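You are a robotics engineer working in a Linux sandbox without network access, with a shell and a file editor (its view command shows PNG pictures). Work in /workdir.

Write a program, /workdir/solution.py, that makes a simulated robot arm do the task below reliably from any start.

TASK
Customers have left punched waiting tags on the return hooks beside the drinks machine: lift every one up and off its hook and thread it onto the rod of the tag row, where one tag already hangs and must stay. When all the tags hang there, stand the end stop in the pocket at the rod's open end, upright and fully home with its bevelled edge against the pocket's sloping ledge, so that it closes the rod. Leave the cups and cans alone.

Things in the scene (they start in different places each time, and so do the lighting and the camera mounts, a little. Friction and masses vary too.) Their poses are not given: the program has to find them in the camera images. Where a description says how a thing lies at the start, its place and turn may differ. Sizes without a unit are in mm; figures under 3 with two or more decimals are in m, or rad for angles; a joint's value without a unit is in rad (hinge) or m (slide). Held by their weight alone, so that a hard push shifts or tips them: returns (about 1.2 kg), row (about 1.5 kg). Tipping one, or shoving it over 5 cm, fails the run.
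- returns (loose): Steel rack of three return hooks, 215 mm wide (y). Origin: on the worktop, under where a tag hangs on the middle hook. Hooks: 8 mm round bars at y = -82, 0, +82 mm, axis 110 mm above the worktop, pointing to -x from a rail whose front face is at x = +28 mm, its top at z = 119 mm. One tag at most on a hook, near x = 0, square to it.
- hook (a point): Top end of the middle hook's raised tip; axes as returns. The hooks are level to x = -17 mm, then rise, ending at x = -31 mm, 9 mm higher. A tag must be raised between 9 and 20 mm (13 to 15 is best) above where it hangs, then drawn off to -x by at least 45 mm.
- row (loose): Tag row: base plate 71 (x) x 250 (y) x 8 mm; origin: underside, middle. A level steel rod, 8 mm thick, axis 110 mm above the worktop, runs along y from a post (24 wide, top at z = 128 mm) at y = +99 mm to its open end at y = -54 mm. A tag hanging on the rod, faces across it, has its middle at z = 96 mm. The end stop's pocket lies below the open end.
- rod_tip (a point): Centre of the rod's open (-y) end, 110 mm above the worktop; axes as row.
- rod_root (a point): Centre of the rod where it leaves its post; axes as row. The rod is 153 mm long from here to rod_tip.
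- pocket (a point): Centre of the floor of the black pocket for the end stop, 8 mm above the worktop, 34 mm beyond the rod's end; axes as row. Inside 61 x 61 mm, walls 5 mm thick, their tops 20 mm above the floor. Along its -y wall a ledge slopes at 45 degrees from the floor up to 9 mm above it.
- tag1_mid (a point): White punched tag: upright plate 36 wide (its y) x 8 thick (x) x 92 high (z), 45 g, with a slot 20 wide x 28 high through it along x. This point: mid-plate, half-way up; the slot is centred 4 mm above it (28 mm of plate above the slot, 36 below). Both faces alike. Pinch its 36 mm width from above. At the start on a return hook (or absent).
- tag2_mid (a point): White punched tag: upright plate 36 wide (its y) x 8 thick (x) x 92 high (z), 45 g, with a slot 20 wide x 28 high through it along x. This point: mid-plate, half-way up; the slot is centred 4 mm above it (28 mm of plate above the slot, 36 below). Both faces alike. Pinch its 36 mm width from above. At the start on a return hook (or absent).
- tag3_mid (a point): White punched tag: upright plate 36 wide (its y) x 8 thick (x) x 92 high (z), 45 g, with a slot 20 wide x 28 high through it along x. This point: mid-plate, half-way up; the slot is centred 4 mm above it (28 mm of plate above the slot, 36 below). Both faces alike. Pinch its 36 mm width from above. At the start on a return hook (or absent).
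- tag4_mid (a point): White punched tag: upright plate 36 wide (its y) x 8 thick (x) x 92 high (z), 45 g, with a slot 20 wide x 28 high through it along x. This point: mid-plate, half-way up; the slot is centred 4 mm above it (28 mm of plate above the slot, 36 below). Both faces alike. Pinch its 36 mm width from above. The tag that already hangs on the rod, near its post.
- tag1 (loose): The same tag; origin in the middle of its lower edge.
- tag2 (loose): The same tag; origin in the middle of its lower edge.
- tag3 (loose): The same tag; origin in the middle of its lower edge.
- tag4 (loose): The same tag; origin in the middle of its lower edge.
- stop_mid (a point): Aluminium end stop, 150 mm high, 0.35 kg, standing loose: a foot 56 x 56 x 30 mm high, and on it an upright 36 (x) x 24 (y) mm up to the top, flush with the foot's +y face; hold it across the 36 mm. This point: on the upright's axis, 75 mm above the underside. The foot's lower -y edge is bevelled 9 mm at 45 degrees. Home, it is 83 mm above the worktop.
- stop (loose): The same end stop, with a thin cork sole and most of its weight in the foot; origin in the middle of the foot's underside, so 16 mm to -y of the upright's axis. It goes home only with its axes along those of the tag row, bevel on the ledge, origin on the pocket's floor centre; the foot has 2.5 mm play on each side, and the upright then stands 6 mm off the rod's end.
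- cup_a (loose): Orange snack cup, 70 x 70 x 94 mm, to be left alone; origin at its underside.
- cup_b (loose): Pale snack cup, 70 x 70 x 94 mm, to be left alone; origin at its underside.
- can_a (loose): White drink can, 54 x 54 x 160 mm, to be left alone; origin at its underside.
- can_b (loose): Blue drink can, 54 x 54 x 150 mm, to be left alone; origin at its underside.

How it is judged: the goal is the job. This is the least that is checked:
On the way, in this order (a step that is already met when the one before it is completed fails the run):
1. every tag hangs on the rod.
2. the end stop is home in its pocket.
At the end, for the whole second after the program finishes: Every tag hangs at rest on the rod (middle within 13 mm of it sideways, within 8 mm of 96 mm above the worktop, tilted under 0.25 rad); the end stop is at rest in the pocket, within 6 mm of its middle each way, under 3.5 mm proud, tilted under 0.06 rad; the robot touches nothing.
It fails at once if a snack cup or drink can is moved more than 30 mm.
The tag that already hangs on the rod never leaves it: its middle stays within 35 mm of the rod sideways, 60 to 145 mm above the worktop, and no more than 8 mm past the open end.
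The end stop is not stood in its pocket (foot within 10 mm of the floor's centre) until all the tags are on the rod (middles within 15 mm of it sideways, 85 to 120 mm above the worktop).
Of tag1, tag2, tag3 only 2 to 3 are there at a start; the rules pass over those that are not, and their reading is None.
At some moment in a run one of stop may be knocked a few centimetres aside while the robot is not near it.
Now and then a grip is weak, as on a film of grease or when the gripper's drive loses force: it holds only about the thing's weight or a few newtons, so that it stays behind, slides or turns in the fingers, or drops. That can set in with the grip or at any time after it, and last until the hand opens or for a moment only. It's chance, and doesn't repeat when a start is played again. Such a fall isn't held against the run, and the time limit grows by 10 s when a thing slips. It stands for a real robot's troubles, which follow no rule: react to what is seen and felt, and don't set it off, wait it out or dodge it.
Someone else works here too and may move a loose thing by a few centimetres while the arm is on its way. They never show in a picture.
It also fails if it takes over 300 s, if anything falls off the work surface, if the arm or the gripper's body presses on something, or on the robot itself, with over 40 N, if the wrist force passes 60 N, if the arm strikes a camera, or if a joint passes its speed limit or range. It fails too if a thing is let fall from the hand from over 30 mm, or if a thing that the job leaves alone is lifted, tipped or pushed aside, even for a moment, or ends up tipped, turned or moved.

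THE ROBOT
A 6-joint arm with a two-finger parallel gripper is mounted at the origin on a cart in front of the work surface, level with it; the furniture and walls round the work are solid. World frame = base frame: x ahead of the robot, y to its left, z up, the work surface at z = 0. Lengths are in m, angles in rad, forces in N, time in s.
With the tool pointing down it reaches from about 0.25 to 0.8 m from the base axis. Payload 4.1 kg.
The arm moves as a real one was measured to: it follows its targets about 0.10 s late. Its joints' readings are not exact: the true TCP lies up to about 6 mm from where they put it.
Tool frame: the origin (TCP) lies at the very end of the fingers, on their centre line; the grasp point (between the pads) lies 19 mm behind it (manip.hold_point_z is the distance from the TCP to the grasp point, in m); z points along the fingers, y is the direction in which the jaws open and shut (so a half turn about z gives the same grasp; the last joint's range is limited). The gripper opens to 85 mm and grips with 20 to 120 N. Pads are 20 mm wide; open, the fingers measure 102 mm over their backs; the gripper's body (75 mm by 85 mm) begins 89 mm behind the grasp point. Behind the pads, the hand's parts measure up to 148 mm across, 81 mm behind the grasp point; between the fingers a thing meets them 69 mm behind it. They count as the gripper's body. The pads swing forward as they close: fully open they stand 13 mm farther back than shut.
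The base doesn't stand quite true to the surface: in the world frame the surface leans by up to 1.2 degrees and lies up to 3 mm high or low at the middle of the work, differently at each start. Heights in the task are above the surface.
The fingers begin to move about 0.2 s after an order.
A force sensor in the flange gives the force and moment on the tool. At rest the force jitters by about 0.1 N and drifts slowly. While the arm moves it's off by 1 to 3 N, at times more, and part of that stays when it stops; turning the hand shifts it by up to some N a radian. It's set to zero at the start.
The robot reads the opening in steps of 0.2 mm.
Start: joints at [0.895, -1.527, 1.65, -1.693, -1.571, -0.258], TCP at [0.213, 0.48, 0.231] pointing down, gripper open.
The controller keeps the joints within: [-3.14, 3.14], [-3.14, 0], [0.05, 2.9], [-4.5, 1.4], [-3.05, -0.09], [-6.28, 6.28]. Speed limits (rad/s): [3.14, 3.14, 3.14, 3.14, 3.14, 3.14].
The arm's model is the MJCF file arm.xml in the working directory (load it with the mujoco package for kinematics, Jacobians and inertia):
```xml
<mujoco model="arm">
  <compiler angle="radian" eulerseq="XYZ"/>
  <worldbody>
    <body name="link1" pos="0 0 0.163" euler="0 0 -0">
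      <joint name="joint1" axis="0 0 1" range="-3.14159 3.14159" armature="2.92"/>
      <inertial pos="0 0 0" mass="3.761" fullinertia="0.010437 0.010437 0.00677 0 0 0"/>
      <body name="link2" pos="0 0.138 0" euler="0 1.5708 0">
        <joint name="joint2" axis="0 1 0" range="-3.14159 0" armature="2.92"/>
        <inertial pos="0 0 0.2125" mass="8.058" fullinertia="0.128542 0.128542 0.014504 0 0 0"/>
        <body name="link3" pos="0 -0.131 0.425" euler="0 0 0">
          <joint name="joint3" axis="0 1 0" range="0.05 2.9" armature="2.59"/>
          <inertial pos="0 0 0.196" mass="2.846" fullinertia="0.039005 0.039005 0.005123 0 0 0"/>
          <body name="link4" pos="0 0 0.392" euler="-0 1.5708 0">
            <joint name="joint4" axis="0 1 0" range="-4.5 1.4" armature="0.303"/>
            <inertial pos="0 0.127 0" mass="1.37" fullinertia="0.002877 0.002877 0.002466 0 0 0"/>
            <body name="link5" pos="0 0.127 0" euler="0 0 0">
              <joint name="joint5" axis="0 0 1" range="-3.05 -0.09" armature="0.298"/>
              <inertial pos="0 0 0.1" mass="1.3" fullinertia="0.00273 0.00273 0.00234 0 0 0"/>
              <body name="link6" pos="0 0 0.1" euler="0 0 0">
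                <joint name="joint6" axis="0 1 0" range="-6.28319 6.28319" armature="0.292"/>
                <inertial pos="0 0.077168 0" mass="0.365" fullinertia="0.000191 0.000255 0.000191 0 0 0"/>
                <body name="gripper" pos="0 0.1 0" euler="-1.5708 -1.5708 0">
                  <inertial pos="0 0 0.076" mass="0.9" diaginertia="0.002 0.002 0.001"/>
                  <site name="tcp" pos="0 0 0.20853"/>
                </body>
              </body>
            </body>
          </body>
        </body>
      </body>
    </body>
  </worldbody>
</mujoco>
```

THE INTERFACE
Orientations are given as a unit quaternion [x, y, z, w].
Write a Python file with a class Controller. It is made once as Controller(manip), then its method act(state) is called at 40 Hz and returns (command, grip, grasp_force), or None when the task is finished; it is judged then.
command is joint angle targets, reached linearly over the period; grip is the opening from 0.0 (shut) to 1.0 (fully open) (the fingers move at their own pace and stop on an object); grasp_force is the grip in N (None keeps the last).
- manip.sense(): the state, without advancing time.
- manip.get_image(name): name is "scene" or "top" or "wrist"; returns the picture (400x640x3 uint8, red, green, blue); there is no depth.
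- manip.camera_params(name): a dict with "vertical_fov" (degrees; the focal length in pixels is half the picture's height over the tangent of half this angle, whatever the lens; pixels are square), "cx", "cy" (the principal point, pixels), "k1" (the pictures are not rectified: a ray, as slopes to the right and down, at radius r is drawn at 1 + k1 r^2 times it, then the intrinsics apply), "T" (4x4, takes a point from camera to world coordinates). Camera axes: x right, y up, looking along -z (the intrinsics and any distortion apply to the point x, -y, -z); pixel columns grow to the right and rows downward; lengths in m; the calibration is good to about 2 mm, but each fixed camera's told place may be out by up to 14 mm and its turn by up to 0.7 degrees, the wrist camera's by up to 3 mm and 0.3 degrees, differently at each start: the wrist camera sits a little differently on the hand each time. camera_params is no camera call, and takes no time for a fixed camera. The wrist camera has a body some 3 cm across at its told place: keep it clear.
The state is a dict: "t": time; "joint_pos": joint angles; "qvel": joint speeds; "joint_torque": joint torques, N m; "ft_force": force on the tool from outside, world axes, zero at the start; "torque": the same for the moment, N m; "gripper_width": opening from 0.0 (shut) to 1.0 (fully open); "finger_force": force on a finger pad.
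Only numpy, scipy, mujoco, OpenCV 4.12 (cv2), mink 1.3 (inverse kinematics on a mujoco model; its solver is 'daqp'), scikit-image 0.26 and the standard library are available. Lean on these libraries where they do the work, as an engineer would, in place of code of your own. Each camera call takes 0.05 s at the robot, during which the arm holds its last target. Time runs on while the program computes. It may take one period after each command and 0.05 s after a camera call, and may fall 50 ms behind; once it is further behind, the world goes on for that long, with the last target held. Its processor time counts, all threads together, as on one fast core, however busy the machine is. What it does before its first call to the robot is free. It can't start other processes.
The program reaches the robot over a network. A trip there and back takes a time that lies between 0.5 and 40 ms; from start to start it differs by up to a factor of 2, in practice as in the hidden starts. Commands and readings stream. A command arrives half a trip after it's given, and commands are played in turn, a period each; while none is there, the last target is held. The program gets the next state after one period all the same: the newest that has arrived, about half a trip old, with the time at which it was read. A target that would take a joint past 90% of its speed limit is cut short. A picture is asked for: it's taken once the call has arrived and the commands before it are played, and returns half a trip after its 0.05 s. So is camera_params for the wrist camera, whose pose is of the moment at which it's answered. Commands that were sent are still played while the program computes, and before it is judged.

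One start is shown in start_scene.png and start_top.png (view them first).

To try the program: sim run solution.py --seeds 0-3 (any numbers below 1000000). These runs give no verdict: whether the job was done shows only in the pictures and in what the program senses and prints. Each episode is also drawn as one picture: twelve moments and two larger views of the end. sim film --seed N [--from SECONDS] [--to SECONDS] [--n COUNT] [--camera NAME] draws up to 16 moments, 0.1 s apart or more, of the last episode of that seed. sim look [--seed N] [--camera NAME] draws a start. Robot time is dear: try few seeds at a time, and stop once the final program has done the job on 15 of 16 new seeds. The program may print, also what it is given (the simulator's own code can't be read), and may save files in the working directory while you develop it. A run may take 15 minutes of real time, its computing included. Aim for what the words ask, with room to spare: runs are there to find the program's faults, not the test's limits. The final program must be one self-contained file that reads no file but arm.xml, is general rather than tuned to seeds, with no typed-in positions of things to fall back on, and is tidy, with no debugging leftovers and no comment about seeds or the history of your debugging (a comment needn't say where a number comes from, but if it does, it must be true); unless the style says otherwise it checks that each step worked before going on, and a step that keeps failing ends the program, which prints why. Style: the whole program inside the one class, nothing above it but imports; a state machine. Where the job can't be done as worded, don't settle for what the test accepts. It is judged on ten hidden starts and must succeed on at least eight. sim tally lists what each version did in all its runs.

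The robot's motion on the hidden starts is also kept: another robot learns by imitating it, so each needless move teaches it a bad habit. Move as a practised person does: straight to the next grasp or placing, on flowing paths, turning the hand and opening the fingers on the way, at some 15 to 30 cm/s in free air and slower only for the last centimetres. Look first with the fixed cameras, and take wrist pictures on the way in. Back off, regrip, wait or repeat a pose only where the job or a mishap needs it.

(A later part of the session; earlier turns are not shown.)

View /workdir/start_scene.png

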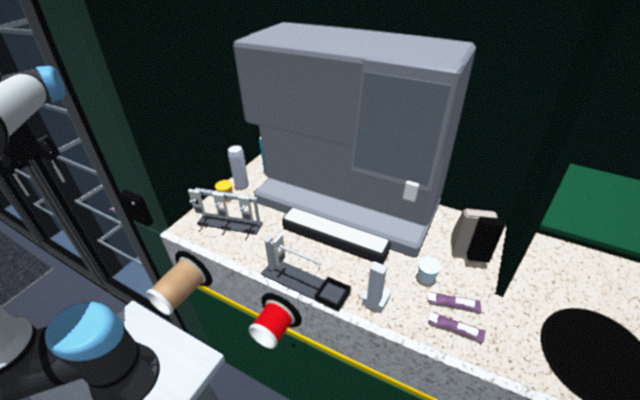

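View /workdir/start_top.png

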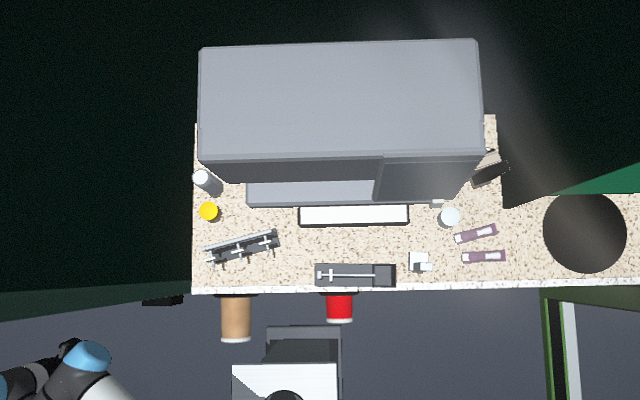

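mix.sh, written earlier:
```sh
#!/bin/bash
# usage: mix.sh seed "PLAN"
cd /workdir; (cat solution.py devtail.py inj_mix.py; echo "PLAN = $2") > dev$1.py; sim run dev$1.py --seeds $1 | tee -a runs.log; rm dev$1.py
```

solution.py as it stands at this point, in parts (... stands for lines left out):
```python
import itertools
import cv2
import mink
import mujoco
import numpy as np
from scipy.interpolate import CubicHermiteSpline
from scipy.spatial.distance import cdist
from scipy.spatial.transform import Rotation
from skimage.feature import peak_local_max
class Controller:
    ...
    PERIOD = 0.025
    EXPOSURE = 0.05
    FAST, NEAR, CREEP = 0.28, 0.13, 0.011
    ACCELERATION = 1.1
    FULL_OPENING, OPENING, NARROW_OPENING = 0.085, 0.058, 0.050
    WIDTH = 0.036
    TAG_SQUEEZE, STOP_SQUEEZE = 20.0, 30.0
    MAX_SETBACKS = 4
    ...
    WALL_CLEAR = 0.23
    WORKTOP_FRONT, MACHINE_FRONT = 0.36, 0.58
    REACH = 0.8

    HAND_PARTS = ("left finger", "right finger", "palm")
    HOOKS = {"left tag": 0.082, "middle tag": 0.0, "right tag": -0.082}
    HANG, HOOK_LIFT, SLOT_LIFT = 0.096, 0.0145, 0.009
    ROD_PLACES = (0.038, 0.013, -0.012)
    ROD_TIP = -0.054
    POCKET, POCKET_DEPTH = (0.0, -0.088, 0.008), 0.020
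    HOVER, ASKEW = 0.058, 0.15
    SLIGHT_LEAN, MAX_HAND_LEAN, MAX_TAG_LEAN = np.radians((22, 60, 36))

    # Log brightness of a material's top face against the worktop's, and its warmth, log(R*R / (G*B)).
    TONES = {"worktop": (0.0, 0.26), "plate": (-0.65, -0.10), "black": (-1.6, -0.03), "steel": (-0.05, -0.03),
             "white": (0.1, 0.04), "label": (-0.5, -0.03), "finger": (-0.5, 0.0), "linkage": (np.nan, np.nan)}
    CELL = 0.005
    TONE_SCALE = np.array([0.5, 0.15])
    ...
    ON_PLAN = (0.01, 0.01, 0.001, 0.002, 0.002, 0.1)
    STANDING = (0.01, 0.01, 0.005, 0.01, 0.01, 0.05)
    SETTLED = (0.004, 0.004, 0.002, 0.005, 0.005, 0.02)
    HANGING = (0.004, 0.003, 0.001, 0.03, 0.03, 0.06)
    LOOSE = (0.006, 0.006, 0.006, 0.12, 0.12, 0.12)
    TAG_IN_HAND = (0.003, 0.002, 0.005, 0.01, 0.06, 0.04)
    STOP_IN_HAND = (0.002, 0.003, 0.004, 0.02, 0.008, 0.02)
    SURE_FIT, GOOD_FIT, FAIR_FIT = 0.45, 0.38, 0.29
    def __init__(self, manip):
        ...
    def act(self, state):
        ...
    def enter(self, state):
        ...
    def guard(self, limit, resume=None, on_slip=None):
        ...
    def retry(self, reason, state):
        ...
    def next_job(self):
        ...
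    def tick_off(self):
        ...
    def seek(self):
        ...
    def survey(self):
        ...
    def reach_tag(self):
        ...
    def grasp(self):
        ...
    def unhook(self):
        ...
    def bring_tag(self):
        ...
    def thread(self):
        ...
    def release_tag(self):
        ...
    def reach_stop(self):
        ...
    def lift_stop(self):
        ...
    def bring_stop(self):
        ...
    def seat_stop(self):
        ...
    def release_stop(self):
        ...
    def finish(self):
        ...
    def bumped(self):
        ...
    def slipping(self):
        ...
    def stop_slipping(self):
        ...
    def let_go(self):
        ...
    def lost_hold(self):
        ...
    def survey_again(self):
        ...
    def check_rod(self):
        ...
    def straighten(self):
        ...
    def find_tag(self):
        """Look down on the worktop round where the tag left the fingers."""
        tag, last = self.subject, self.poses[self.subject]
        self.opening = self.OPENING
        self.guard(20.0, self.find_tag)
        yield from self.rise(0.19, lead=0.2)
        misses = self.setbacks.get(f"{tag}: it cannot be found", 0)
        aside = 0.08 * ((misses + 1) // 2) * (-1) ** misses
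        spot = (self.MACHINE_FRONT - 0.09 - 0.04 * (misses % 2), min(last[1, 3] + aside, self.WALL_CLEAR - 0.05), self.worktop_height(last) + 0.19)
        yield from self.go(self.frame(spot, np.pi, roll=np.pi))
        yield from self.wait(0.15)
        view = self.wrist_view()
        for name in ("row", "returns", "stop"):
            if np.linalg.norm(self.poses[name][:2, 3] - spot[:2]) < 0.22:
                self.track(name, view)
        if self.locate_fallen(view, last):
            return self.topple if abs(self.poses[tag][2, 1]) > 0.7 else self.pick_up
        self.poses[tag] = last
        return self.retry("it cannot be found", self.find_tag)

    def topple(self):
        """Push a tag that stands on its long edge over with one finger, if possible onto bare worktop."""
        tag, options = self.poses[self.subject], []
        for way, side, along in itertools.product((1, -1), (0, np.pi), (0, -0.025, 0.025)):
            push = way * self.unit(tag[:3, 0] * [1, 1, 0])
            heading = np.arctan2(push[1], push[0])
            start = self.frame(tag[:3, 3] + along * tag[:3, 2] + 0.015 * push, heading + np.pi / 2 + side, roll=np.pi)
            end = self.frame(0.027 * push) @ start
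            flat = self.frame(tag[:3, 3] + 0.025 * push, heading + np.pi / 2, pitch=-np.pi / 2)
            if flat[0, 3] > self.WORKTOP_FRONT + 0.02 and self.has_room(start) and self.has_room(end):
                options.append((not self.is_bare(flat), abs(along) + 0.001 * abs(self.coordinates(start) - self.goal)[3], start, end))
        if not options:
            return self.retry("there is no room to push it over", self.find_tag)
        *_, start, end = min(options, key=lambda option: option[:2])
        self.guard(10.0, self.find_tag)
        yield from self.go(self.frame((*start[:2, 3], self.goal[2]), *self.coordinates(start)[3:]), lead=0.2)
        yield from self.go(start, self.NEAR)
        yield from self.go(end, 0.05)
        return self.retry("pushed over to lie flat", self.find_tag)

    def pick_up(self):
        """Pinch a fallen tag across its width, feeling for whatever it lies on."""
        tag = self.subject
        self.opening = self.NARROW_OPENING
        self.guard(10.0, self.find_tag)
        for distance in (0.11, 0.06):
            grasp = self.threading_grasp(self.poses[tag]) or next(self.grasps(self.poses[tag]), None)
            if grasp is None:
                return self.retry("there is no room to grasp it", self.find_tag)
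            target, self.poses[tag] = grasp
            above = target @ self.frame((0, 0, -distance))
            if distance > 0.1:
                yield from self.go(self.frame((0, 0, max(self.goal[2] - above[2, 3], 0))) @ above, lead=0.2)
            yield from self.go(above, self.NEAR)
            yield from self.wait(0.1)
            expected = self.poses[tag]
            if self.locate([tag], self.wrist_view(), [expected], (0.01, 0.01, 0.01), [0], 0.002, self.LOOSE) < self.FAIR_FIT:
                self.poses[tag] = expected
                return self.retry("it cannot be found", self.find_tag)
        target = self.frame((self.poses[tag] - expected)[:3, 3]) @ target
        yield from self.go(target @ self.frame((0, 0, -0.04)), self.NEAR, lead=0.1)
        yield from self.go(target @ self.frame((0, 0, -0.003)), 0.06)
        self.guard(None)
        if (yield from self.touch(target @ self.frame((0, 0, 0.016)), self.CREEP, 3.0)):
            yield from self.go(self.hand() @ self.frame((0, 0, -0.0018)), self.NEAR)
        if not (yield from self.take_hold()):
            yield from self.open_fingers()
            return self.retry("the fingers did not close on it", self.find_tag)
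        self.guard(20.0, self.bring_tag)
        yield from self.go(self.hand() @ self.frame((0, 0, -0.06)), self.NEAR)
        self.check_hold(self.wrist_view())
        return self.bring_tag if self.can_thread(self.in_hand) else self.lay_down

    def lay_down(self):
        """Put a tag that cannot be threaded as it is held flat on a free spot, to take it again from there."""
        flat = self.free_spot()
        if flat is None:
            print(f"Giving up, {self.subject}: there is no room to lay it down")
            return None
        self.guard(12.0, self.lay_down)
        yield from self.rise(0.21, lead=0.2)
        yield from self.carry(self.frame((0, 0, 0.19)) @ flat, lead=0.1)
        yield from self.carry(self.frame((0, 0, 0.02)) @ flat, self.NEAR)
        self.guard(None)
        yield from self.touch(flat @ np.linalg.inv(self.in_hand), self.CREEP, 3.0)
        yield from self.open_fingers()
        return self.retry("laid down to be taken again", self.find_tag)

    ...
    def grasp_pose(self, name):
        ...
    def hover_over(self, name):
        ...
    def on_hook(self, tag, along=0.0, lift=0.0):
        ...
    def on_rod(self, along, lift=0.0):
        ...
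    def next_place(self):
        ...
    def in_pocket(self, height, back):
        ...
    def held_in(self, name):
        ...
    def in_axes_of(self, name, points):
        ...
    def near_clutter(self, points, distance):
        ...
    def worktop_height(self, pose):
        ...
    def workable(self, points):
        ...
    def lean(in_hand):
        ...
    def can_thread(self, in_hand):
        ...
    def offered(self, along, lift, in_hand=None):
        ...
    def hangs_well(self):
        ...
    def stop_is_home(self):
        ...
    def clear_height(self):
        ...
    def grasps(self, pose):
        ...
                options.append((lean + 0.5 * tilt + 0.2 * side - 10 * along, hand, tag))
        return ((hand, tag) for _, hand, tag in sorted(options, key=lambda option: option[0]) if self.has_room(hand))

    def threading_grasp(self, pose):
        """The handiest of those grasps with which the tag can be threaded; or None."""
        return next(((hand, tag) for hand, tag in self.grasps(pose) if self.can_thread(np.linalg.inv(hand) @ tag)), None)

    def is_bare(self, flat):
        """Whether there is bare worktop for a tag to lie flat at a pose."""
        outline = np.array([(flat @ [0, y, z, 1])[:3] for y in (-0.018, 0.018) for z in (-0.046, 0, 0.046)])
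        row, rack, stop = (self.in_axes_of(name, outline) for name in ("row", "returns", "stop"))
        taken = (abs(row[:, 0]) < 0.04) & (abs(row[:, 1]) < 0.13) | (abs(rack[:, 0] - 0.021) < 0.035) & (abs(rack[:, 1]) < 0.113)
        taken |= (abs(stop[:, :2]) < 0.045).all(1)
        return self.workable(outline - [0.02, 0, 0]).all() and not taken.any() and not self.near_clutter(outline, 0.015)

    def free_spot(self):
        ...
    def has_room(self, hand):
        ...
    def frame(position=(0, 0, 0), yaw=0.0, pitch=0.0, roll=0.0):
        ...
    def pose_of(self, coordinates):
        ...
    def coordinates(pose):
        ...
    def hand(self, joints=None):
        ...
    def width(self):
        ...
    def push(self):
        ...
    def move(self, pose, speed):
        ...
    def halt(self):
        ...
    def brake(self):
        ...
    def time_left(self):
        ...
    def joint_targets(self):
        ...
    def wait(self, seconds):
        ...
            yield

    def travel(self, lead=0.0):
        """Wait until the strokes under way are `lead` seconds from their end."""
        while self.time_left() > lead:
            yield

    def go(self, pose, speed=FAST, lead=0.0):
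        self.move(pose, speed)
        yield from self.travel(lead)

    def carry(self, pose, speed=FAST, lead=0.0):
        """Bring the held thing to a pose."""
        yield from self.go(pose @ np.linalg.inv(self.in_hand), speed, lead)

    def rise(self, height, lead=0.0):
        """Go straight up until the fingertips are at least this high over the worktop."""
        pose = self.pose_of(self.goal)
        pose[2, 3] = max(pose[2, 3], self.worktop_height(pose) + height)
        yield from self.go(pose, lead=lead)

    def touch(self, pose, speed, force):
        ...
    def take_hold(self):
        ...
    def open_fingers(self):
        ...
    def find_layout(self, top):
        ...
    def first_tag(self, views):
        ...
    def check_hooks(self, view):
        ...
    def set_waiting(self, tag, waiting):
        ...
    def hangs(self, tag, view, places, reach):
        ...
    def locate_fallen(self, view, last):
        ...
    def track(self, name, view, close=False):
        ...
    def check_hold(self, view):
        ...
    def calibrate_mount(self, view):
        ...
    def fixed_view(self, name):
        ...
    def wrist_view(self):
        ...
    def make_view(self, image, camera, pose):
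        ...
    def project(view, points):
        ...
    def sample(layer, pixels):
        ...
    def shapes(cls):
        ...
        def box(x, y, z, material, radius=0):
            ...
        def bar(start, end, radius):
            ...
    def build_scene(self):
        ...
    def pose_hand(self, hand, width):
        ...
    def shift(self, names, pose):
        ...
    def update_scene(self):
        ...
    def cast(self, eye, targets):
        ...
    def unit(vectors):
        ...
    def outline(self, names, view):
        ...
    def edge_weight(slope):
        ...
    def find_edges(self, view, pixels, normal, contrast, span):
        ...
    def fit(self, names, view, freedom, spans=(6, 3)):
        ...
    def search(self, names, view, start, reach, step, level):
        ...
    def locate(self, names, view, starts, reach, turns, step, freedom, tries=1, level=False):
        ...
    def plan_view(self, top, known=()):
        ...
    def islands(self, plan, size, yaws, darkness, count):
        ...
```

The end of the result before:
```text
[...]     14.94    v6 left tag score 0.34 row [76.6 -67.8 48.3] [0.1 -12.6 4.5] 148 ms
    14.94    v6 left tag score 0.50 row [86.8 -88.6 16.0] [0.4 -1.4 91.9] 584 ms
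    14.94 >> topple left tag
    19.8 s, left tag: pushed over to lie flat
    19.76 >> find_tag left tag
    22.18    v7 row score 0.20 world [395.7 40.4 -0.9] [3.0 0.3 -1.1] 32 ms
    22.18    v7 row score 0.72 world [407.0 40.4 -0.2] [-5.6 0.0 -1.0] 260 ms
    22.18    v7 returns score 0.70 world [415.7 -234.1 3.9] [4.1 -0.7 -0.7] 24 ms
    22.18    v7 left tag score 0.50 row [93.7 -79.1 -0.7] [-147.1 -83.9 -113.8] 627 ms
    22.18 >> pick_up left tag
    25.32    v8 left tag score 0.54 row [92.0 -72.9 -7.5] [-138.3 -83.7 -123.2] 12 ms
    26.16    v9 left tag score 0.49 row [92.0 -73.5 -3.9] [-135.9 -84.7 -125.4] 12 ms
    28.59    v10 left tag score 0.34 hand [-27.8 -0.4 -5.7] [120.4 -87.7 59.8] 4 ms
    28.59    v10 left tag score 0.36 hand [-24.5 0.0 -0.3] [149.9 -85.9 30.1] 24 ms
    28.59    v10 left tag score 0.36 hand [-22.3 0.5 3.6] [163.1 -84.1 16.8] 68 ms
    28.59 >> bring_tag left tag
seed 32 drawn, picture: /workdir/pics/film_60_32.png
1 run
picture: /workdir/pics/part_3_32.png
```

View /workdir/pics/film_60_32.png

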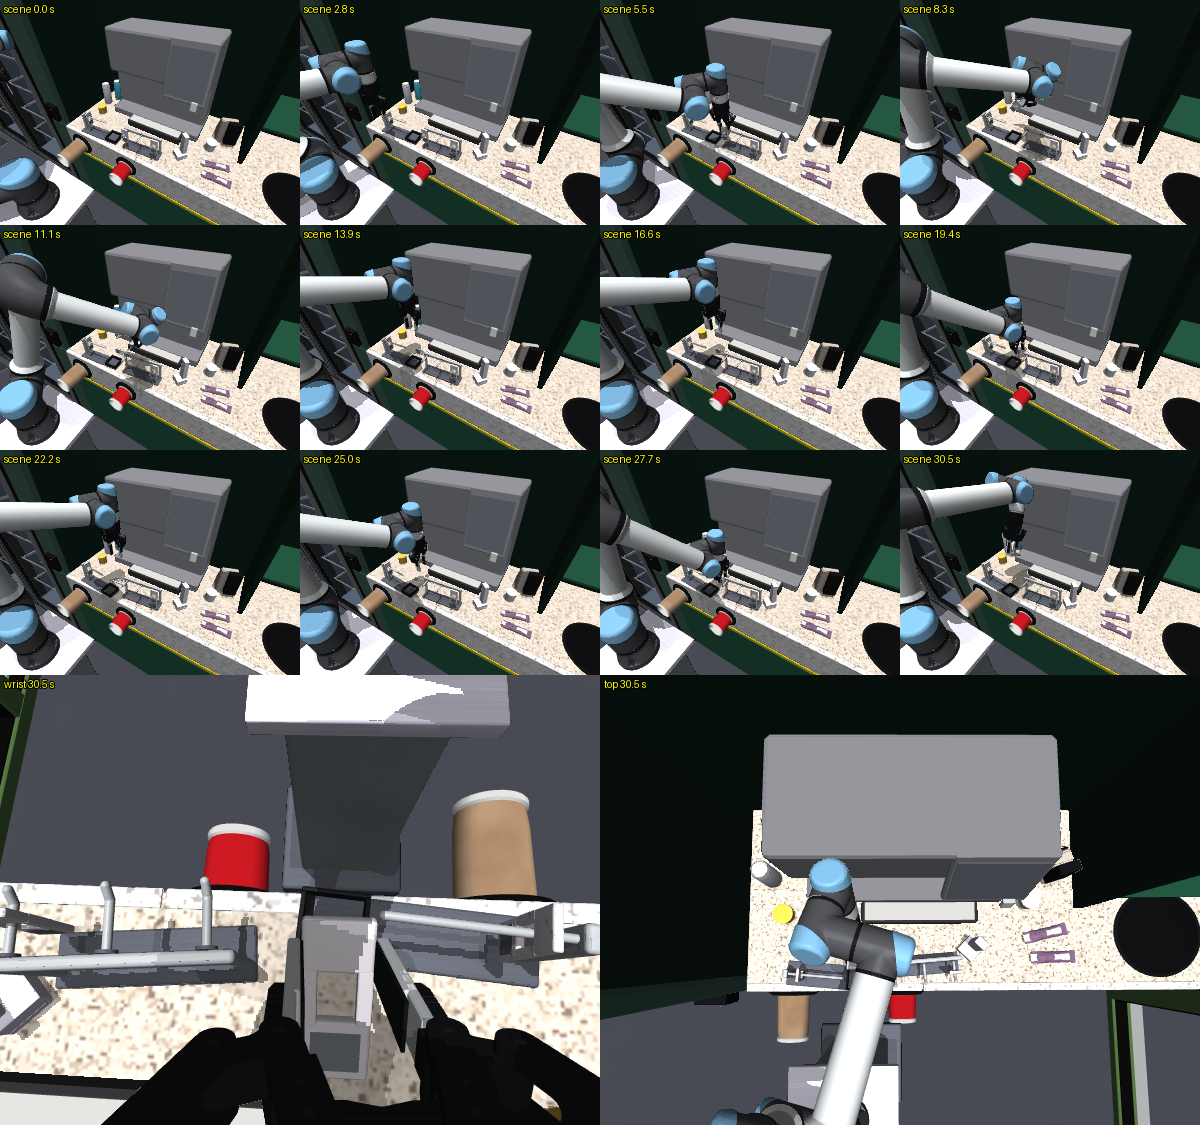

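```bash
cd /workdir && python3 - <<'E'
s=open('solution.py').read()
def rep(a,b,n=1):
    global s
    assert s.count(a)==n,(a,s.count(a))
    s=s.replace(a,b)
def cut(a,b,new):
    global s
    i=s.index(a); j=s.index(b,i); s=s[:i]+new+s[j:]
rep('''    def go(self, pose, speed=FAST, lead=0.0):
        self.move(pose, speed)
''','''    def go(self, pose, speed=FAST, lead=0.0):
        """Move to a pose. The hand turns only while upright: leaning, it would swing the wrist into the machine."""
        ends = self.goal, self.coordinates(pose)
        if abs(ends[1][3] - ends[0][3]) > 0.5 and max(abs(end[4]) for end in ends) > 0.2:
            for end in ends:
                self.move(self.pose_of([*end[:4], 0, np.pi]), speed)
                yield from self.travel(0.15)
        self.move(pose, speed)
''')
rep('''    def rise(self, height''','''    def come_down_to(self, pose):
        """Cross high over everything to a pose's place, then descend to it."""
        yield from self.rise(self.OVERHEAD, lead=0.1)
        yield from self.go(self.frame((0, 0, max(self.goal[2] - pose[2, 3], 0))) @ pose, lead=0.15)
        yield from self.go(pose, self.NEAR)

    def rise(self, height''')
cut('    def topple','    def lay_down','''    def topple(self):
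        """Push a tag that stands on its long edge over with one finger."""
        stroke = self.toppling_stroke(self.poses[self.subject])
        if stroke is None:
            return self.retry("there is no room to push it over", self.find_tag)
        self.opening = self.NARROW_OPENING
        self.guard(10.0, self.find_tag)
        yield from self.come_down_to(stroke[0])
        self.guard(4.0, self.find_tag)
        yield from self.go(stroke[-1], 0.04)
        return self.retry("it has been pushed over to lie flat", self.find_tag)

    def pick_up(self):
        """Pinch a fallen tag across its width, looking twice on the way in and feeling for what it lies on."""
        tag = self.subject
        self.opening = self.NARROW_OPENING
        self.guard(10.0, self.find_tag)
        for distance in (0.11, 0.06):
            grasp = self.threading_grasp(self.poses[tag]) or next(self.grasps(self.poses[tag]), None)
            if grasp is None:
                return self.retry("there is no room to grasp it", self.find_tag)
            hand, expected = grasp
            above = hand @ self.frame((0, 0, -distance))
            lined_up = distance < 0.1 and abs(self.coordinates(above) - self.goal)[3:].max() < 0.3
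            yield from self.go(above, self.NEAR) if lined_up else self.come_down_to(above)
            yield from self.wait(0.1)
            if self.locate([tag], self.wrist_view(), [expected], (0.01, 0.01, 0.01), [0], 0.002, self.LOOSE) < self.FAIR_FIT:
                self.poses[tag] = expected
                return self.retry("it cannot be found", self.find_tag)
        hand = self.frame((self.poses[tag] - expected)[:3, 3]) @ hand
        yield from self.go(hand @ self.frame((0, 0, -0.04)), self.NEAR, lead=0.1)
        yield from self.go(hand @ self.frame((0, 0, -0.003)), 0.06)
        self.guard(None)
        if (yield from self.touch(hand @ self.frame((0, 0, 0.016)), self.CREEP, 3.0)):
            yield from self.go(self.hand() @ self.frame((0, 0, -0.0018)), self.NEAR)
        if not (yield from self.take_hold()):
            yield from self.open_fingers()
            return self.retry("the fingers did not close on it", self.find_tag)
        yield from self.go(self.hand() @ self.frame((0, 0, -0.06)), self.NEAR)
        self.check_hold(self.wrist_view())
        return self.bring_tag if self.can_thread(self.in_hand) else self.lay_down

''')
rep('''    def is_bare(self''','''    def toppling_stroke(self, tag):
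        """Hand poses astride a tag on its long edge that push it over, onto bare worktop if possible; or None."""
        options = []
        for way, side, along in itertools.product((1, -1), (0, np.pi), (0, -0.03, 0.03)):
            push = way * self.unit(tag[:3, 0] * [1, 1, 0])
            across = np.arctan2(push[1], push[0]) + np.pi / 2
            stroke = [self.frame(tag[:3, 3] + along * tag[:3, 2] + (0, 0, 0.008) + reach * push, across + side, roll=np.pi)
                      for reach in np.linspace(0.012, 0.033, 4)]
            flat = self.frame(tag[:3, 3] + 0.025 * push, across, pitch=-np.pi / 2)
            if flat[0, 3] > self.WORKTOP_FRONT + 0.02 and all(map(self.has_room, stroke)):
                options.append(((not self.is_bare(flat), abs(along), abs(self.coordinates(stroke[0]) - self.goal)[3]), stroke))
        return min(options, key=lambda option: option[0])[1] if options else None

    def is_bare(self''')
rep("    HOVER, ASKEW = 0.058, 0.15\n","    HOVER, OVERHEAD = 0.058, 0.19\n    ASKEW = 0.15\n")
rep("yield from self.rise(0.19, lead=0.2)","yield from self.rise(self.OVERHEAD, lead=0.2)")
rep("self.worktop_height(last) + 0.19)","self.worktop_height(last) + self.OVERHEAD)")
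rep('''        yield from self.rise(0.21, lead=0.2)
        yield from self.carry(self.frame((0, 0, 0.19)) @ flat, lead=0.1)
        yield from self.carry(self.frame((0, 0, 0.02)) @ flat, self.NEAR)
''','''        yield from self.come_down_to(self.frame((0, 0, 0.015)) @ flat @ np.linalg.inv(self.in_hand))
''')
rep('"laid down to be taken again"','"it has been laid down to be taken again"')
open('solution.py','w').write(s)
E
./mix.sh 32 "[(0,('edge',)),('stop',('drop','bring_stop',1.3))]" > o2 &
cd /workdir; sed -n 1,560p solution.py; wait;  grep -v "  v[0-9]* \|>>\|INJECT" o2
```

```text
import itertools

import cv2
import mink
import mujoco
import numpy as np
from scipy.interpolate import CubicHermiteSpline
from scipy.spatial.distance import cdist
from scipy.spatial.transform import Rotation
from skimage.feature import peak_local_max


class Controller:
    """Moves the waiting tags from the return hooks to the rod, then closes the rod with the end stop.

    A state machine. Each state is a generator that yields once per control period and returns the
    next state; `act` also switches state when the grip weakens or is lost, or the hand bumps into
    something. Things are found by fitting their outlines to the pictures: the top camera gives the
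    layout and the wrist camera the final poses. Poses are 4x4 matrices in the world frame. A tag's
    origin is its middle, and its -x face is the one that goes towards the rod's post.
    """

    PERIOD = 0.025
    EXPOSURE = 0.05
    FAST, NEAR, CREEP = 0.28, 0.13, 0.011
    ACCELERATION = 1.1
    FULL_OPENING, OPENING, NARROW_OPENING = 0.085, 0.058, 0.050
    WIDTH = 0.036
    TAG_SQUEEZE, STOP_SQUEEZE = 20.0, 30.0
    MAX_SETBACKS = 4

    # Furniture: the hand passes the side wall's corner at y = WALL_CLEAR and keeps short of the machine.
    WALL_CLEAR = 0.23
    WORKTOP_FRONT, MACHINE_FRONT = 0.36, 0.58
    REACH = 0.8

    HAND_PARTS = ("left finger", "right finger", "palm")
    HOOKS = {"left tag": 0.082, "middle tag": 0.0, "right tag": -0.082}
    HANG, HOOK_LIFT, SLOT_LIFT = 0.096, 0.0145, 0.009
    ROD_PLACES = (0.038, 0.013, -0.012)
    ROD_TIP = -0.054
    POCKET, POCKET_DEPTH = (0.0, -0.088, 0.008), 0.020
    HOVER, OVERHEAD = 0.058, 0.19
    ASKEW = 0.15
    SLIGHT_LEAN, MAX_HAND_LEAN, MAX_TAG_LEAN = np.radians((22, 60, 36))

    # Log brightness of a material's top face against the worktop's, and its warmth, log(R*R / (G*B)).
    TONES = {"worktop": (0.0, 0.26), "plate": (-0.65, -0.10), "black": (-1.6, -0.03), "steel": (-0.05, -0.03),
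             "white": (0.1, 0.04), "label": (-0.5, -0.03), "finger": (-0.5, 0.0), "linkage": (np.nan, np.nan)}
    CELL = 0.005
    TONE_SCALE = np.array([0.5, 0.15])

    # How far a fit may stray: standard deviations along and about the thing's own x, y and z.
    ON_PLAN = (0.01, 0.01, 0.001, 0.002, 0.002, 0.1)
    STANDING = (0.01, 0.01, 0.005, 0.01, 0.01, 0.05)
    SETTLED = (0.004, 0.004, 0.002, 0.005, 0.005, 0.02)
    HANGING = (0.004, 0.003, 0.001, 0.03, 0.03, 0.06)
    LOOSE = (0.006, 0.006, 0.006, 0.12, 0.12, 0.12)
    TAG_IN_HAND = (0.003, 0.002, 0.005, 0.01, 0.06, 0.04)
    STOP_IN_HAND = (0.002, 0.003, 0.004, 0.02, 0.008, 0.02)
    SURE_FIT, GOOD_FIT, FAIR_FIT = 0.45, 0.38, 0.29

    def __init__(self, manip):
        self.manip = manip
        self.arm = mink.Configuration(mujoco.MjModel.from_xml_path("arm.xml"))
        self.arm_data = mujoco.MjData(self.arm.model)
        self.tcp_task = mink.FrameTask("tcp", "site", position_cost=1.0, orientation_cost=0.3)
        self.build_scene()
        self.poses, self.riders = {}, {"returns": [], "row": []}
        self.subject = self.held = self.in_hand = None
        self.touched, self.threaded, self.setbacks = set(), [], {}
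        self.layout_is_rough, self.clutter, self.ruled_out = True, None, None
        self.cameras = {name: manip.camera_params(name) for name in ("top", "scene", "wrist")}
        self.state = manip.sense()
        self.arm.update(self.state["joint_pos"])
        self.mount = np.linalg.inv(self.hand()) @ self.cameras["wrist"]["T"]
        self.goal, self.strokes = self.coordinates(self.hand()), []
        self.opening, self.firm = self.FULL_OPENING, False
        self.force = np.array(self.state["ft_force"])
        self.guard(None)
        self.enter(self.survey)

    # ---------------------------------------------------------------- the state machine

    def act(self, state):
        self.state = state
        self.force = 0.5 * (self.force + state["ft_force"])
        squeeze = self.STOP_SQUEEZE if self.subject == "stop" else self.TAG_SQUEEZE
        was_firm, self.firm = self.firm, state["finger_force"] > 0.7 * squeeze
        if self.held and self.width() < self.WIDTH - 0.008:
            self.enter(self.lost_hold)
        elif self.force_limit and np.linalg.norm(self.push()) > self.force_limit:
            self.enter(self.bumped)
        elif self.held and self.on_slip and was_firm and not self.firm:
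            self.enter(self.on_slip)
        while True:
            try:
                next(self.routine)
                return self.joint_targets(), self.opening / self.FULL_OPENING, squeeze
            except StopIteration as finished:
                if finished.value is None:
                    return None
                self.enter(finished.value)

    def enter(self, state):
        self.routine = state()

    def guard(self, limit, resume=None, on_slip=None):
        """From now on a change in wrist force above `limit` is a bump; work goes on at `resume` after a mishap."""
        self.force_limit, self.force_zero, self.resume, self.on_slip = limit, self.force, resume, on_slip

    def retry(self, reason, state):
        """The state to go on with after a setback, or None, which ends the program, if it keeps recurring."""
        reason = f"{self.subject or 'survey'}: {reason}"
        self.setbacks[reason] = self.setbacks.get(reason, 0) + 1
        if self.setbacks[reason] > self.MAX_SETBACKS:
            print(f"Giving up after {self.setbacks[reason]} times, {reason}")
            return None
        print(f"{self.state['t']:.1f} s, {reason}")
        return state

    def next_job(self):
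        waiting = [tag for tag in self.HOOKS if tag in self.riders["returns"]]
        if not waiting and len(self.threaded) < len(self.HOOKS) - 1:
            self.riders["returns"] = [tag for tag in self.HOOKS if tag not in self.threaded]
            self.poses.update({tag: self.on_hook(tag) for tag in self.riders["returns"]})
            self.subject = self.riders["returns"][0]
            return self.retry("fewer than two tags were found", self.reach_tag)
        self.subject = waiting[0] if waiting else "stop"
        return self.reach_tag if waiting else self.reach_stop

    def tick_off(self):
        self.threaded.append(self.subject)
        self.riders["row"].append(self.subject)
        return self.next_job()

    def seek(self):
        """The state that looks for the subject, chosen by where it left the fingers."""
        if self.subject == "stop":
            return self.reach_stop
        position = self.poses[self.subject][:3, 3]
        across, along, height = self.in_axes_of("row", position)
        if abs(across) < 0.02 and along > self.ROD_TIP - 0.01 and abs(height - self.HANG) < 0.04:
            return self.check_rod
        if np.linalg.norm(position - self.on_hook(self.subject)[:3, 3]) < 0.06:
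            self.poses[self.subject] = self.on_hook(self.subject)
            self.set_waiting(self.subject, True)
            return self.reach_tag
        return self.find_tag

    # ---------------------------------------------------------------- states: the tags

    def survey(self):
        """Find everything with the fixed cameras and the wrist camera's true seat on the hand, and set off."""
        yield
        top = self.fixed_view("top")
        if not self.find_layout(top):
            return self.retry("the row, the rack and the stop were not all found", self.survey)
        self.subject = self.first_tag([top, self.fixed_view("scene")])
        self.calibrate_mount(self.wrist_view())
        past_wall = self.coordinates(self.hover_over(self.subject))
        past_wall[:3] = self.goal[0], min(self.goal[1], self.WALL_CLEAR), self.goal[2]
        self.opening = self.OPENING
        yield from self.go(self.pose_of(past_wall), lead=0.4)
        return self.reach_tag

    def reach_tag(self):
        """Come over the next tag and measure it, and see which hooks still carry one."""
        self.opening = self.OPENING
        self.guard(20.0, self.let_go)
        yield from self.go(self.hover_over(self.subject), lead=0.03)
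        view = self.wrist_view()
        rough = self.poses["returns"]
        if not self.track("returns", view):
            return self.retry("the rack is not in sight", self.survey_again)
        if self.layout_is_rough:
            for name in ("row", "stop"):
                self.shift([name], self.poses["returns"] @ np.linalg.inv(rough) @ self.poses[name])
            self.layout_is_rough = False
        self.check_hooks(view)
        if self.subject in self.riders["returns"]:
            return self.grasp
        if self.subject not in self.touched:
            return self.next_job()
        self.poses[self.subject] = self.on_hook(self.subject)
        return self.retry("it has left its hook", self.find_tag)

    def grasp(self):
        """Line up with the tag or the stop, come down round it and close."""
        name = self.subject
        then = self.lift_stop if name == "stop" else self.unhook if name in self.riders["returns"] else self.straighten
        self.guard(10.0, self.let_go)
        self.touched.add(name)
        yield from self.go(self.hover_over(name), lead=0.2)
        yield from self.go(self.grasp_pose(name), self.NEAR, lead=0.12)
        return then if (yield from self.take_hold()) else self.retry("the fingers did not close on it", self.let_go)

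    def unhook(self):
        """Raise the tag over the hook's tip, see that it came along, and draw it off."""
        self.guard(None)
        along = self.held_in("returns")[0, 3]
        raised = self.on_hook(self.held, along, self.HOOK_LIFT)
        for _ in range(3):
            yield from self.carry(raised, self.NEAR)
            yield from self.wait(0.05)
            seen = self.check_hold(self.wrist_view())
            secure = seen and self.firm and self.in_hand[2, 3] < 0.024
            if not secure or abs(self.held_in("returns")[2, 3] - self.HANG - self.HOOK_LIFT) < 0.003:
                break
        else:
            secure = False
        if not secure and self.held_in("returns")[0, 3] > -0.020:
            if seen:
                yield from self.carry(self.on_hook(self.held, along, 0.003), self.NEAR)
            return self.retry("it is slipping on the hook", self.let_go)
        self.guard(5.0, self.unhook, self.slipping)
        yield from self.carry(self.on_hook(self.held, min(along, -0.050), self.HOOK_LIFT), 0.16, lead=0.12)
        return self.bring_tag

    def bring_tag(self):
        """Carry the tag over everything to the rod's open end, and measure the row on the way down."""
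        self.guard(20.0, self.bring_tag)
        yield from self.rise(0.220, lead=0.45)
        yield from self.carry(self.offered(self.ROD_TIP - 0.024, 0.120), lead=0.08)
        view = self.wrist_view()
        if not self.track("row", view):
            return self.retry("the row is not in sight", self.survey_again)
        if not self.check_hold(view):
            return self.retry("it cannot be made out in the fingers", self.bring_tag)
        self.guard(10.0, self.bring_tag)
        yield from self.carry(self.offered(self.ROD_TIP - 0.024, 0.120), lead=0.25)
        yield from self.carry(self.offered(self.ROD_TIP - 0.020, self.SLOT_LIFT), 0.22)
        return self.thread

    def thread(self):
        """Line the slot up with the rod, slide the tag along it and lower it onto it."""
        yield from self.wait(0.025)
        view = self.wrist_view()
        if not (self.track("row", view, close=True) and self.check_hold(view)):
            return self.retry("the slot and the rod cannot be made out", self.thread)
        place = self.next_place()
        along = (self.held_in("row") @ [0, 0, 0.004, 1])[1]
        self.guard(5.0, self.thread, self.slipping)
        yield from self.carry(self.offered(along, self.SLOT_LIFT), self.NEAR, lead=0.15)
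        yield from self.carry(self.offered(place, self.SLOT_LIFT), self.NEAR, lead=0.2)
        yield from self.carry(self.offered(place, 0.003), self.NEAR, lead=0.1)
        return self.release_tag

    def release_tag(self):
        """Open, see that the tag hangs well on the rod, and rise clear of it."""
        leaning = abs(self.lean(self.in_hand)) > self.SLIGHT_LEAN
        yield from self.open_fingers()
        if leaning or not (self.hangs(self.subject, self.wrist_view(), [self.on_rod(self.next_place())], 0.012) and self.hangs_well()):
            return self.check_rod
        yield from self.rise(0.180, lead=0.25)
        return self.tick_off()

    # ---------------------------------------------------------------- states: the end stop

    def reach_stop(self):
        """Come over the stop and measure it."""
        self.opening = self.OPENING
        self.guard(20.0, self.let_go)
        hover = self.hover_over("stop")
        yield from self.go(hover, lead=0.03)
        view = self.wrist_view()
        if not self.track("stop", view):
            self.ruled_out = hover[:2, 3]
            return self.retry("it is not in sight", self.survey_again)
        if self.stop_is_home():
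            return self.finish
        moved = np.linalg.inv(hover) @ self.hover_over("stop")
        if np.linalg.norm(moved[:3, 3]) > 0.06 or moved[0, 0] < np.cos(0.8):
            return self.retry("it has been moved", self.reach_stop)
        return self.grasp

    def lift_stop(self):
        """Lift the stop off the worktop and see that it came along."""
        standing, grasped = self.poses["stop"], self.in_hand
        self.guard(25.0, self.let_go)
        yield from self.carry(standing @ self.frame((0, 0, 0.030)), 0.2, lead=0.03)
        seen = self.check_hold(self.wrist_view())
        if seen and self.firm and np.linalg.norm((self.in_hand - grasped)[:3, 3]) < 0.012:
            return self.bring_stop
        yield from self.carry(standing @ self.frame((0, 0, 0.004)), self.NEAR if seen else 2 * self.CREEP)
        return self.retry("it slipped as it was lifted", self.let_go)

    def bring_stop(self):
        """Carry the stop, as high as the things on the way ask, to just over the pocket."""
        self.guard(12.0, self.bring_stop, self.stop_slipping)
        height = self.clear_height()
        lifted = self.pose_of(self.goal) @ self.in_hand
        lifted[2, 3] = self.worktop_height(lifted) + height
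        yield from self.carry(lifted, lead=0.4)
        if height > 0.1:
            yield from self.carry(self.in_pocket(height, 0.012), lead=0.08)
            view = self.wrist_view()
            if not self.track("row", view):
                return self.retry("the row is not in sight", self.survey_again)
            self.check_hold(view)
            yield from self.carry(self.in_pocket(height, 0.005), lead=0.25)
        yield from self.carry(self.in_pocket(self.POCKET_DEPTH + 0.018, 0.002))
        return self.seat_stop

    def seat_stop(self):
        """Line the foot up with the pocket and lower it, creeping past the rim and onto the floor."""
        yield from self.wait(0.075)
        view = self.wrist_view()
        if not (self.track("row", view, close=True) and self.check_hold(view)):
            return self.retry("the foot and the pocket cannot be made out", self.seat_stop)
        sole = self.held_in("row")[2, 3] - self.POCKET[2]
        self.guard(20.0, self.seat_stop, self.slipping)
        rim = self.POCKET_DEPTH
        for height, speed in ((rim + 0.004, 0.06), (rim - 0.003, self.CREEP), (0.004, 0.035), (-0.006, self.CREEP)):
            if height < sole and (yield from self.touch(self.in_pocket(height, 0.0005) @ np.linalg.inv(self.in_hand), speed, 5.0)):
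                break
        if self.held_in("row")[2, 3] - self.POCKET[2] < 0.007:
            return self.release_stop
        self.guard(None)
        yield from self.carry(self.in_pocket(rim + 0.010, 0.002), self.NEAR)
        return self.retry("it caught on the pocket", self.seat_stop)

    def release_stop(self):
        """Open and see that the stop is home."""
        yield from self.open_fingers()
        view = self.wrist_view()
        self.fit(["row"], view, self.SETTLED)
        if self.fit(["stop"], view, self.STANDING) > self.FAIR_FIT and self.stop_is_home():
            return self.finish
        return self.retry("it is not home", self.let_go)

    def finish(self):
        yield from self.rise(0.185)
        print(f"Done at {self.state['t']:.1f} s: {len(self.threaded)} tags threaded and the stop is home.")

    # ---------------------------------------------------------------- states: mishaps

    def bumped(self):
        """Stop, and give way a little to the force, though never downwards."""
        resume, away = self.resume, self.frame(0.005 * np.maximum(self.unit(self.push()), (-1, -1, 0)))
        self.guard(None)
        self.halt()
        yield from self.go(away @ self.hand(), self.NEAR)
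        yield from self.wait(0.2)
        return self.retry("it bumped into something", resume)

    def slipping(self):
        """The grip weakened in a close fit: stop there, and go on from a fresh look."""
        resume = self.resume
        self.guard(None)
        self.halt()
        yield from self.wait(0.25)
        self.check_hold(self.wrist_view())
        return self.retry("the grip weakened", resume)

    def stop_slipping(self):
        """The grip on the stop weakened on the way: see how far it slid, so as to carry it that much higher."""
        self.brake()
        yield from self.travel()
        self.check_hold(self.wrist_view())
        return self.retry("the grip weakened", self.bring_stop)

    def let_go(self):
        """Open and back off upwards, to look and grasp afresh."""
        yield from self.open_fingers()
        yield from self.rise(0.165, lead=0.1)
        return self.seek()

    def lost_hold(self):
        """The fingers have shut on nothing: note where the thing should have come down."""
        fallen = self.hand() @ self.in_hand
        self.held, self.opening = None, self.OPENING
        self.guard(None)
        self.brake()
        yield from self.travel()
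        if self.subject == "stop":
            fallen = self.frame((*fallen[:2, 3], self.worktop_height(fallen)), np.arctan2(fallen[1, 0], fallen[0, 0]))
        self.poses[self.subject] = fallen
        return self.retry("it fell from the fingers", self.let_go)

    def survey_again(self):
        """Draw back out of the top camera's sight of the worktop and find the layout afresh."""
        resume = self.resume
        yield from self.rise(0.26, lead=0.2)
        yield from self.go(self.frame((0.28, min(self.goal[1], 0.15), self.goal[2]), *self.goal[3:]))
        if not self.find_layout(self.fixed_view("top")):
            return self.retry("the row, the rack and the stop were not all found", self.survey_again)
        return resume

    def check_rod(self):
        """Look at a tag that came down on the rod unguided, and take it again unless it hangs well."""
        tag, place = self.subject, self.next_place()
        self.guard(20.0, self.check_rod)
        self.poses[tag] = self.on_rod(np.clip(self.in_axes_of("row", self.poses[tag][:3, 3])[1], self.ROD_TIP, place))
        yield from self.rise(0.165, lead=0.2)
        yield from self.go(self.hover_over(tag))
        yield from self.wait(0.3)
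        view = self.wrist_view()
        self.track("row", view, close=True)
        if not self.hangs(tag, view, [self.on_rod(along) for along in np.arange(place + 0.004, self.ROD_TIP + 0.006, -0.016)], 0.008):
            return self.retry("it is not on the rod", self.find_tag)
        return self.tick_off() if self.hangs_well() else self.retry("it hangs askew or short of its place", self.grasp)

    def straighten(self):
        """Raise a tag taken again on the rod and set it upright."""
        yield from self.carry(self.offered(self.held_in("row")[1, 3], self.SLOT_LIFT), self.NEAR)
        return self.thread

    def find_tag(self):
        """Look down on the worktop round where the tag left the fingers."""
        tag, last = self.subject, self.poses[self.subject]
        self.opening = self.OPENING
        self.guard(20.0, self.find_tag)
        yield from self.rise(self.OVERHEAD, lead=0.2)
        misses = self.setbacks.get(f"{tag}: it cannot be found", 0)
        aside = 0.08 * ((misses + 1) // 2) * (-1) ** misses
        spot = (self.MACHINE_FRONT - 0.09 - 0.04 * (misses % 2), min(last[1, 3] + aside, self.WALL_CLEAR - 0.05), self.worktop_height(last) + self.OVERHEAD)
        yield from self.go(self.frame(spot, np.pi, roll=np.pi))
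        yield from self.wait(0.15)
        view = self.wrist_view()
        for name in ("row", "returns", "stop"):
            if np.linalg.norm(self.poses[name][:2, 3] - spot[:2]) < 0.22:
                self.track(name, view)
        if self.locate_fallen(view, last):
            return self.topple if abs(self.poses[tag][2, 1]) > 0.7 else self.pick_up
        self.poses[tag] = last
        return self.retry("it cannot be found", self.find_tag)

    def topple(self):
        """Push a tag that stands on its long edge over with one finger."""
        stroke = self.toppling_stroke(self.poses[self.subject])
        if stroke is None:
            return self.retry("there is no room to push it over", self.find_tag)
        self.opening = self.NARROW_OPENING
        self.guard(10.0, self.find_tag)
        yield from self.come_down_to(stroke[0])
        self.guard(4.0, self.find_tag)
        yield from self.go(stroke[-1], 0.04)
        return self.retry("it has been pushed over to lie flat", self.find_tag)

    def pick_up(self):
        """Pinch a fallen tag across its width, looking twice on the way in and feeling for what it lies on."""
        tag = self.subject
        self.opening = self.NARROW_OPENING
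        self.guard(10.0, self.find_tag)
        for distance in (0.11, 0.06):
            grasp = self.threading_grasp(self.poses[tag]) or next(self.grasps(self.poses[tag]), None)
            if grasp is None:
                return self.retry("there is no room to grasp it", self.find_tag)
            hand, expected = grasp
            above = hand @ self.frame((0, 0, -distance))
            lined_up = distance < 0.1 and abs(self.coordinates(above) - self.goal)[3:].max() < 0.3
            yield from self.go(above, self.NEAR) if lined_up else self.come_down_to(above)
            yield from self.wait(0.1)
            if self.locate([tag], self.wrist_view(), [expected], (0.01, 0.01, 0.01), [0], 0.002, self.LOOSE) < self.FAIR_FIT:
                self.poses[tag] = expected
                return self.retry("it cannot be found", self.find_tag)
        hand = self.frame((self.poses[tag] - expected)[:3, 3]) @ hand
        yield from self.go(hand @ self.frame((0, 0, -0.04)), self.NEAR, lead=0.1)
        yield from self.go(hand @ self.frame((0, 0, -0.003)), 0.06)
        self.guard(None)
        if (yield from self.touch(hand @ self.frame((0, 0, 0.016)), self.CREEP, 3.0)):
            yield from self.go(self.hand() @ self.frame((0, 0, -0.0018)), self.NEAR)
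        if not (yield from self.take_hold()):
            yield from self.open_fingers()
            return self.retry("the fingers did not close on it", self.find_tag)
        yield from self.go(self.hand() @ self.frame((0, 0, -0.06)), self.NEAR)
        self.check_hold(self.wrist_view())
        return self.bring_tag if self.can_thread(self.in_hand) else self.lay_down

    def lay_down(self):
        """Put a tag that cannot be threaded as it is held flat on a free spot, to take it again from there."""
        flat = self.free_spot()
        if flat is None:
            print(f"Giving up, {self.subject}: there is no room to lay it down")
            return None
        self.guard(12.0, self.lay_down)
        yield from self.come_down_to(self.frame((0, 0, 0.015)) @ flat @ np.linalg.inv(self.in_hand))
        self.guard(None)
        yield from self.touch(flat @ np.linalg.inv(self.in_hand), self.CREEP, 3.0)
        yield from self.open_fingers()
        return self.retry("it has been laid down to be taken again", self.find_tag)

    # ---------------------------------------------------------------- places for the hand and the things

    def grasp_pose(self, name):
        """The hand across a thing's 36 mm width, with the camera over the hooks' tips or clear of the machine.

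        It tilts with a tag that hangs askew, which would otherwise wedge between the fingers.
        """
        if name != "stop":
            upright = self.on_hook(name) if name in self.riders["returns"] else self.on_rod(0)
            upright[:3, 3] = self.poses[name][:3, 3]
            swing = -np.arcsin(upright[:3, 1] @ self.poses[name][:3, 2])
            return upright @ self.frame(roll=swing if abs(swing) > self.ASKEW / 2 else 0) @ self.frame((0, 0, 0.004), np.pi, roll=np.pi)
        pose = self.poses["stop"] @ self.frame((0, 0.016, 0.104), np.pi / 2, roll=np.pi)
        if pose[0, 0] > 0 and pose[0, 3] + 0.13 * pose[0, 0] > self.MACHINE_FRONT - 0.02:
            return pose @ self.frame(yaw=np.pi)
        return pose

    def hover_over(self, name):
        return self.grasp_pose(name) @ self.frame((0, 0, -self.HOVER))

    def on_hook(self, tag, along=0.0, lift=0.0):
        return self.poses["returns"] @ self.frame((along, self.HOOKS[tag], self.HANG + lift))

    def on_rod(self, along, lift=0.0):
        return self.poses["row"] @ self.frame((0, along, self.HANG + lift), -np.pi / 2)

    def next_place(self):
        return self.ROD_PLACES[len(self.threaded)]

    def in_pocket(self, height, back):
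        return self.poses["row"] @ self.frame(np.add(self.POCKET, (0, -back, height)))

    def held_in(self, name):
        """The held thing's pose in another thing's axes, once the hand has reached its goal."""
        return np.linalg.inv(self.poses[name]) @ self.pose_of(self.goal) @ self.in_hand

    def in_axes_of(self, name, points):
        return (points - self.poses[name][:3, 3]) @ self.poses[name][:3, :3]

    def near_clutter(self, points, distance):
        """Whether a cup, a can or anything else seen in the survey stands this near to any of the points."""
        return (cdist(self.in_axes_of("row", points)[:, :2], self.clutter[:, :2]) < distance).any()

    def worktop_height(self, pose):
        """The height of the worktop under a pose, taking it as the plane that the row stands on."""
        normal, origin = self.poses["row"][:3, 2], self.poses["row"][:3, 3]
        return origin[2] - normal[:2] @ (pose[:2, 3] - origin[:2]) / normal[2]

    def workable(self, points):
        """Whether points lie over the part of the worktop that the arm can work on."""
        x, y = points[..., 0], points[..., 1]
        return (x > self.WORKTOP_FRONT - 0.007) & (x < self.MACHINE_FRONT) & (y < self.WALL_CLEAR + 0.03) & (np.hypot(x, y) < self.REACH)

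    @staticmethod
    def lean(in_hand):
        """How far the hand leans from a held tag's top towards its +x face."""
        return np.arctan2(-in_hand[2, 0], -in_hand[2, 2])

    def can_thread(self, in_hand):
        """Whether a tag held like this can be brought onto the rod; the hand leans far only with its camera uppermost."""
        if self.lean(in_hand) > (self.MAX_HAND_LEAN + self.MAX_TAG_LEAN if in_hand[1, 1] > 0 else self.SLIGHT_LEAN):
            return False
        return all(self.has_room(self.offered(along, self.SLOT_LIFT, in_hand) @ np.linalg.inv(in_hand))
                   for along in (self.ROD_TIP - 0.02, self.next_place()))

    def offered(self, along, lift, in_hand=None):
        """The held tag at the rod: upright, or tilted about its slot by as much as the hand cannot lean.

        A tilted tag is held higher, as the upper edge of its slot dips towards the rod.
        """
        lean = self.lean(self.in_hand if in_hand is None else in_hand)
        tilt = lean - np.clip(lean, -self.SLIGHT_LEAN, self.MAX_HAND_LEAN)
        slot = self.frame((0, 0, 0.004))
        lift += min(abs(tilt), 0.5) * (0.002 + 0.7 * max(self.SLOT_LIFT - lift, 0))
        return self.on_rod(along, lift) @ slot @ self.frame(pitch=-tilt) @ np.linalg.inv(slot)

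    def hangs_well(self):
seed 32: ran (24.13 s, 8.29 s of it while the program computed)
  peaks (forces smoothed over 0.04 s; joint_speed as a share of its limit): {'wrist_N': 1.82, 'joint_speed': 0.73}
  printed:
    inject 0 ('edge',) 5.7667
    12.8 s, left tag: there is no room to push it over
    14.9 s, left tag: there is no room to push it over
    16.9 s, left tag: there is no room to push it over
    19.0 s, left tag: there is no room to push it over
    Giving up after 5 times, left tag: there is no room to push it over
    saved /workdir/data/r5864.pkl
seed 32 drawn, picture: /workdir/pics/film_61_32.png
1 run
```

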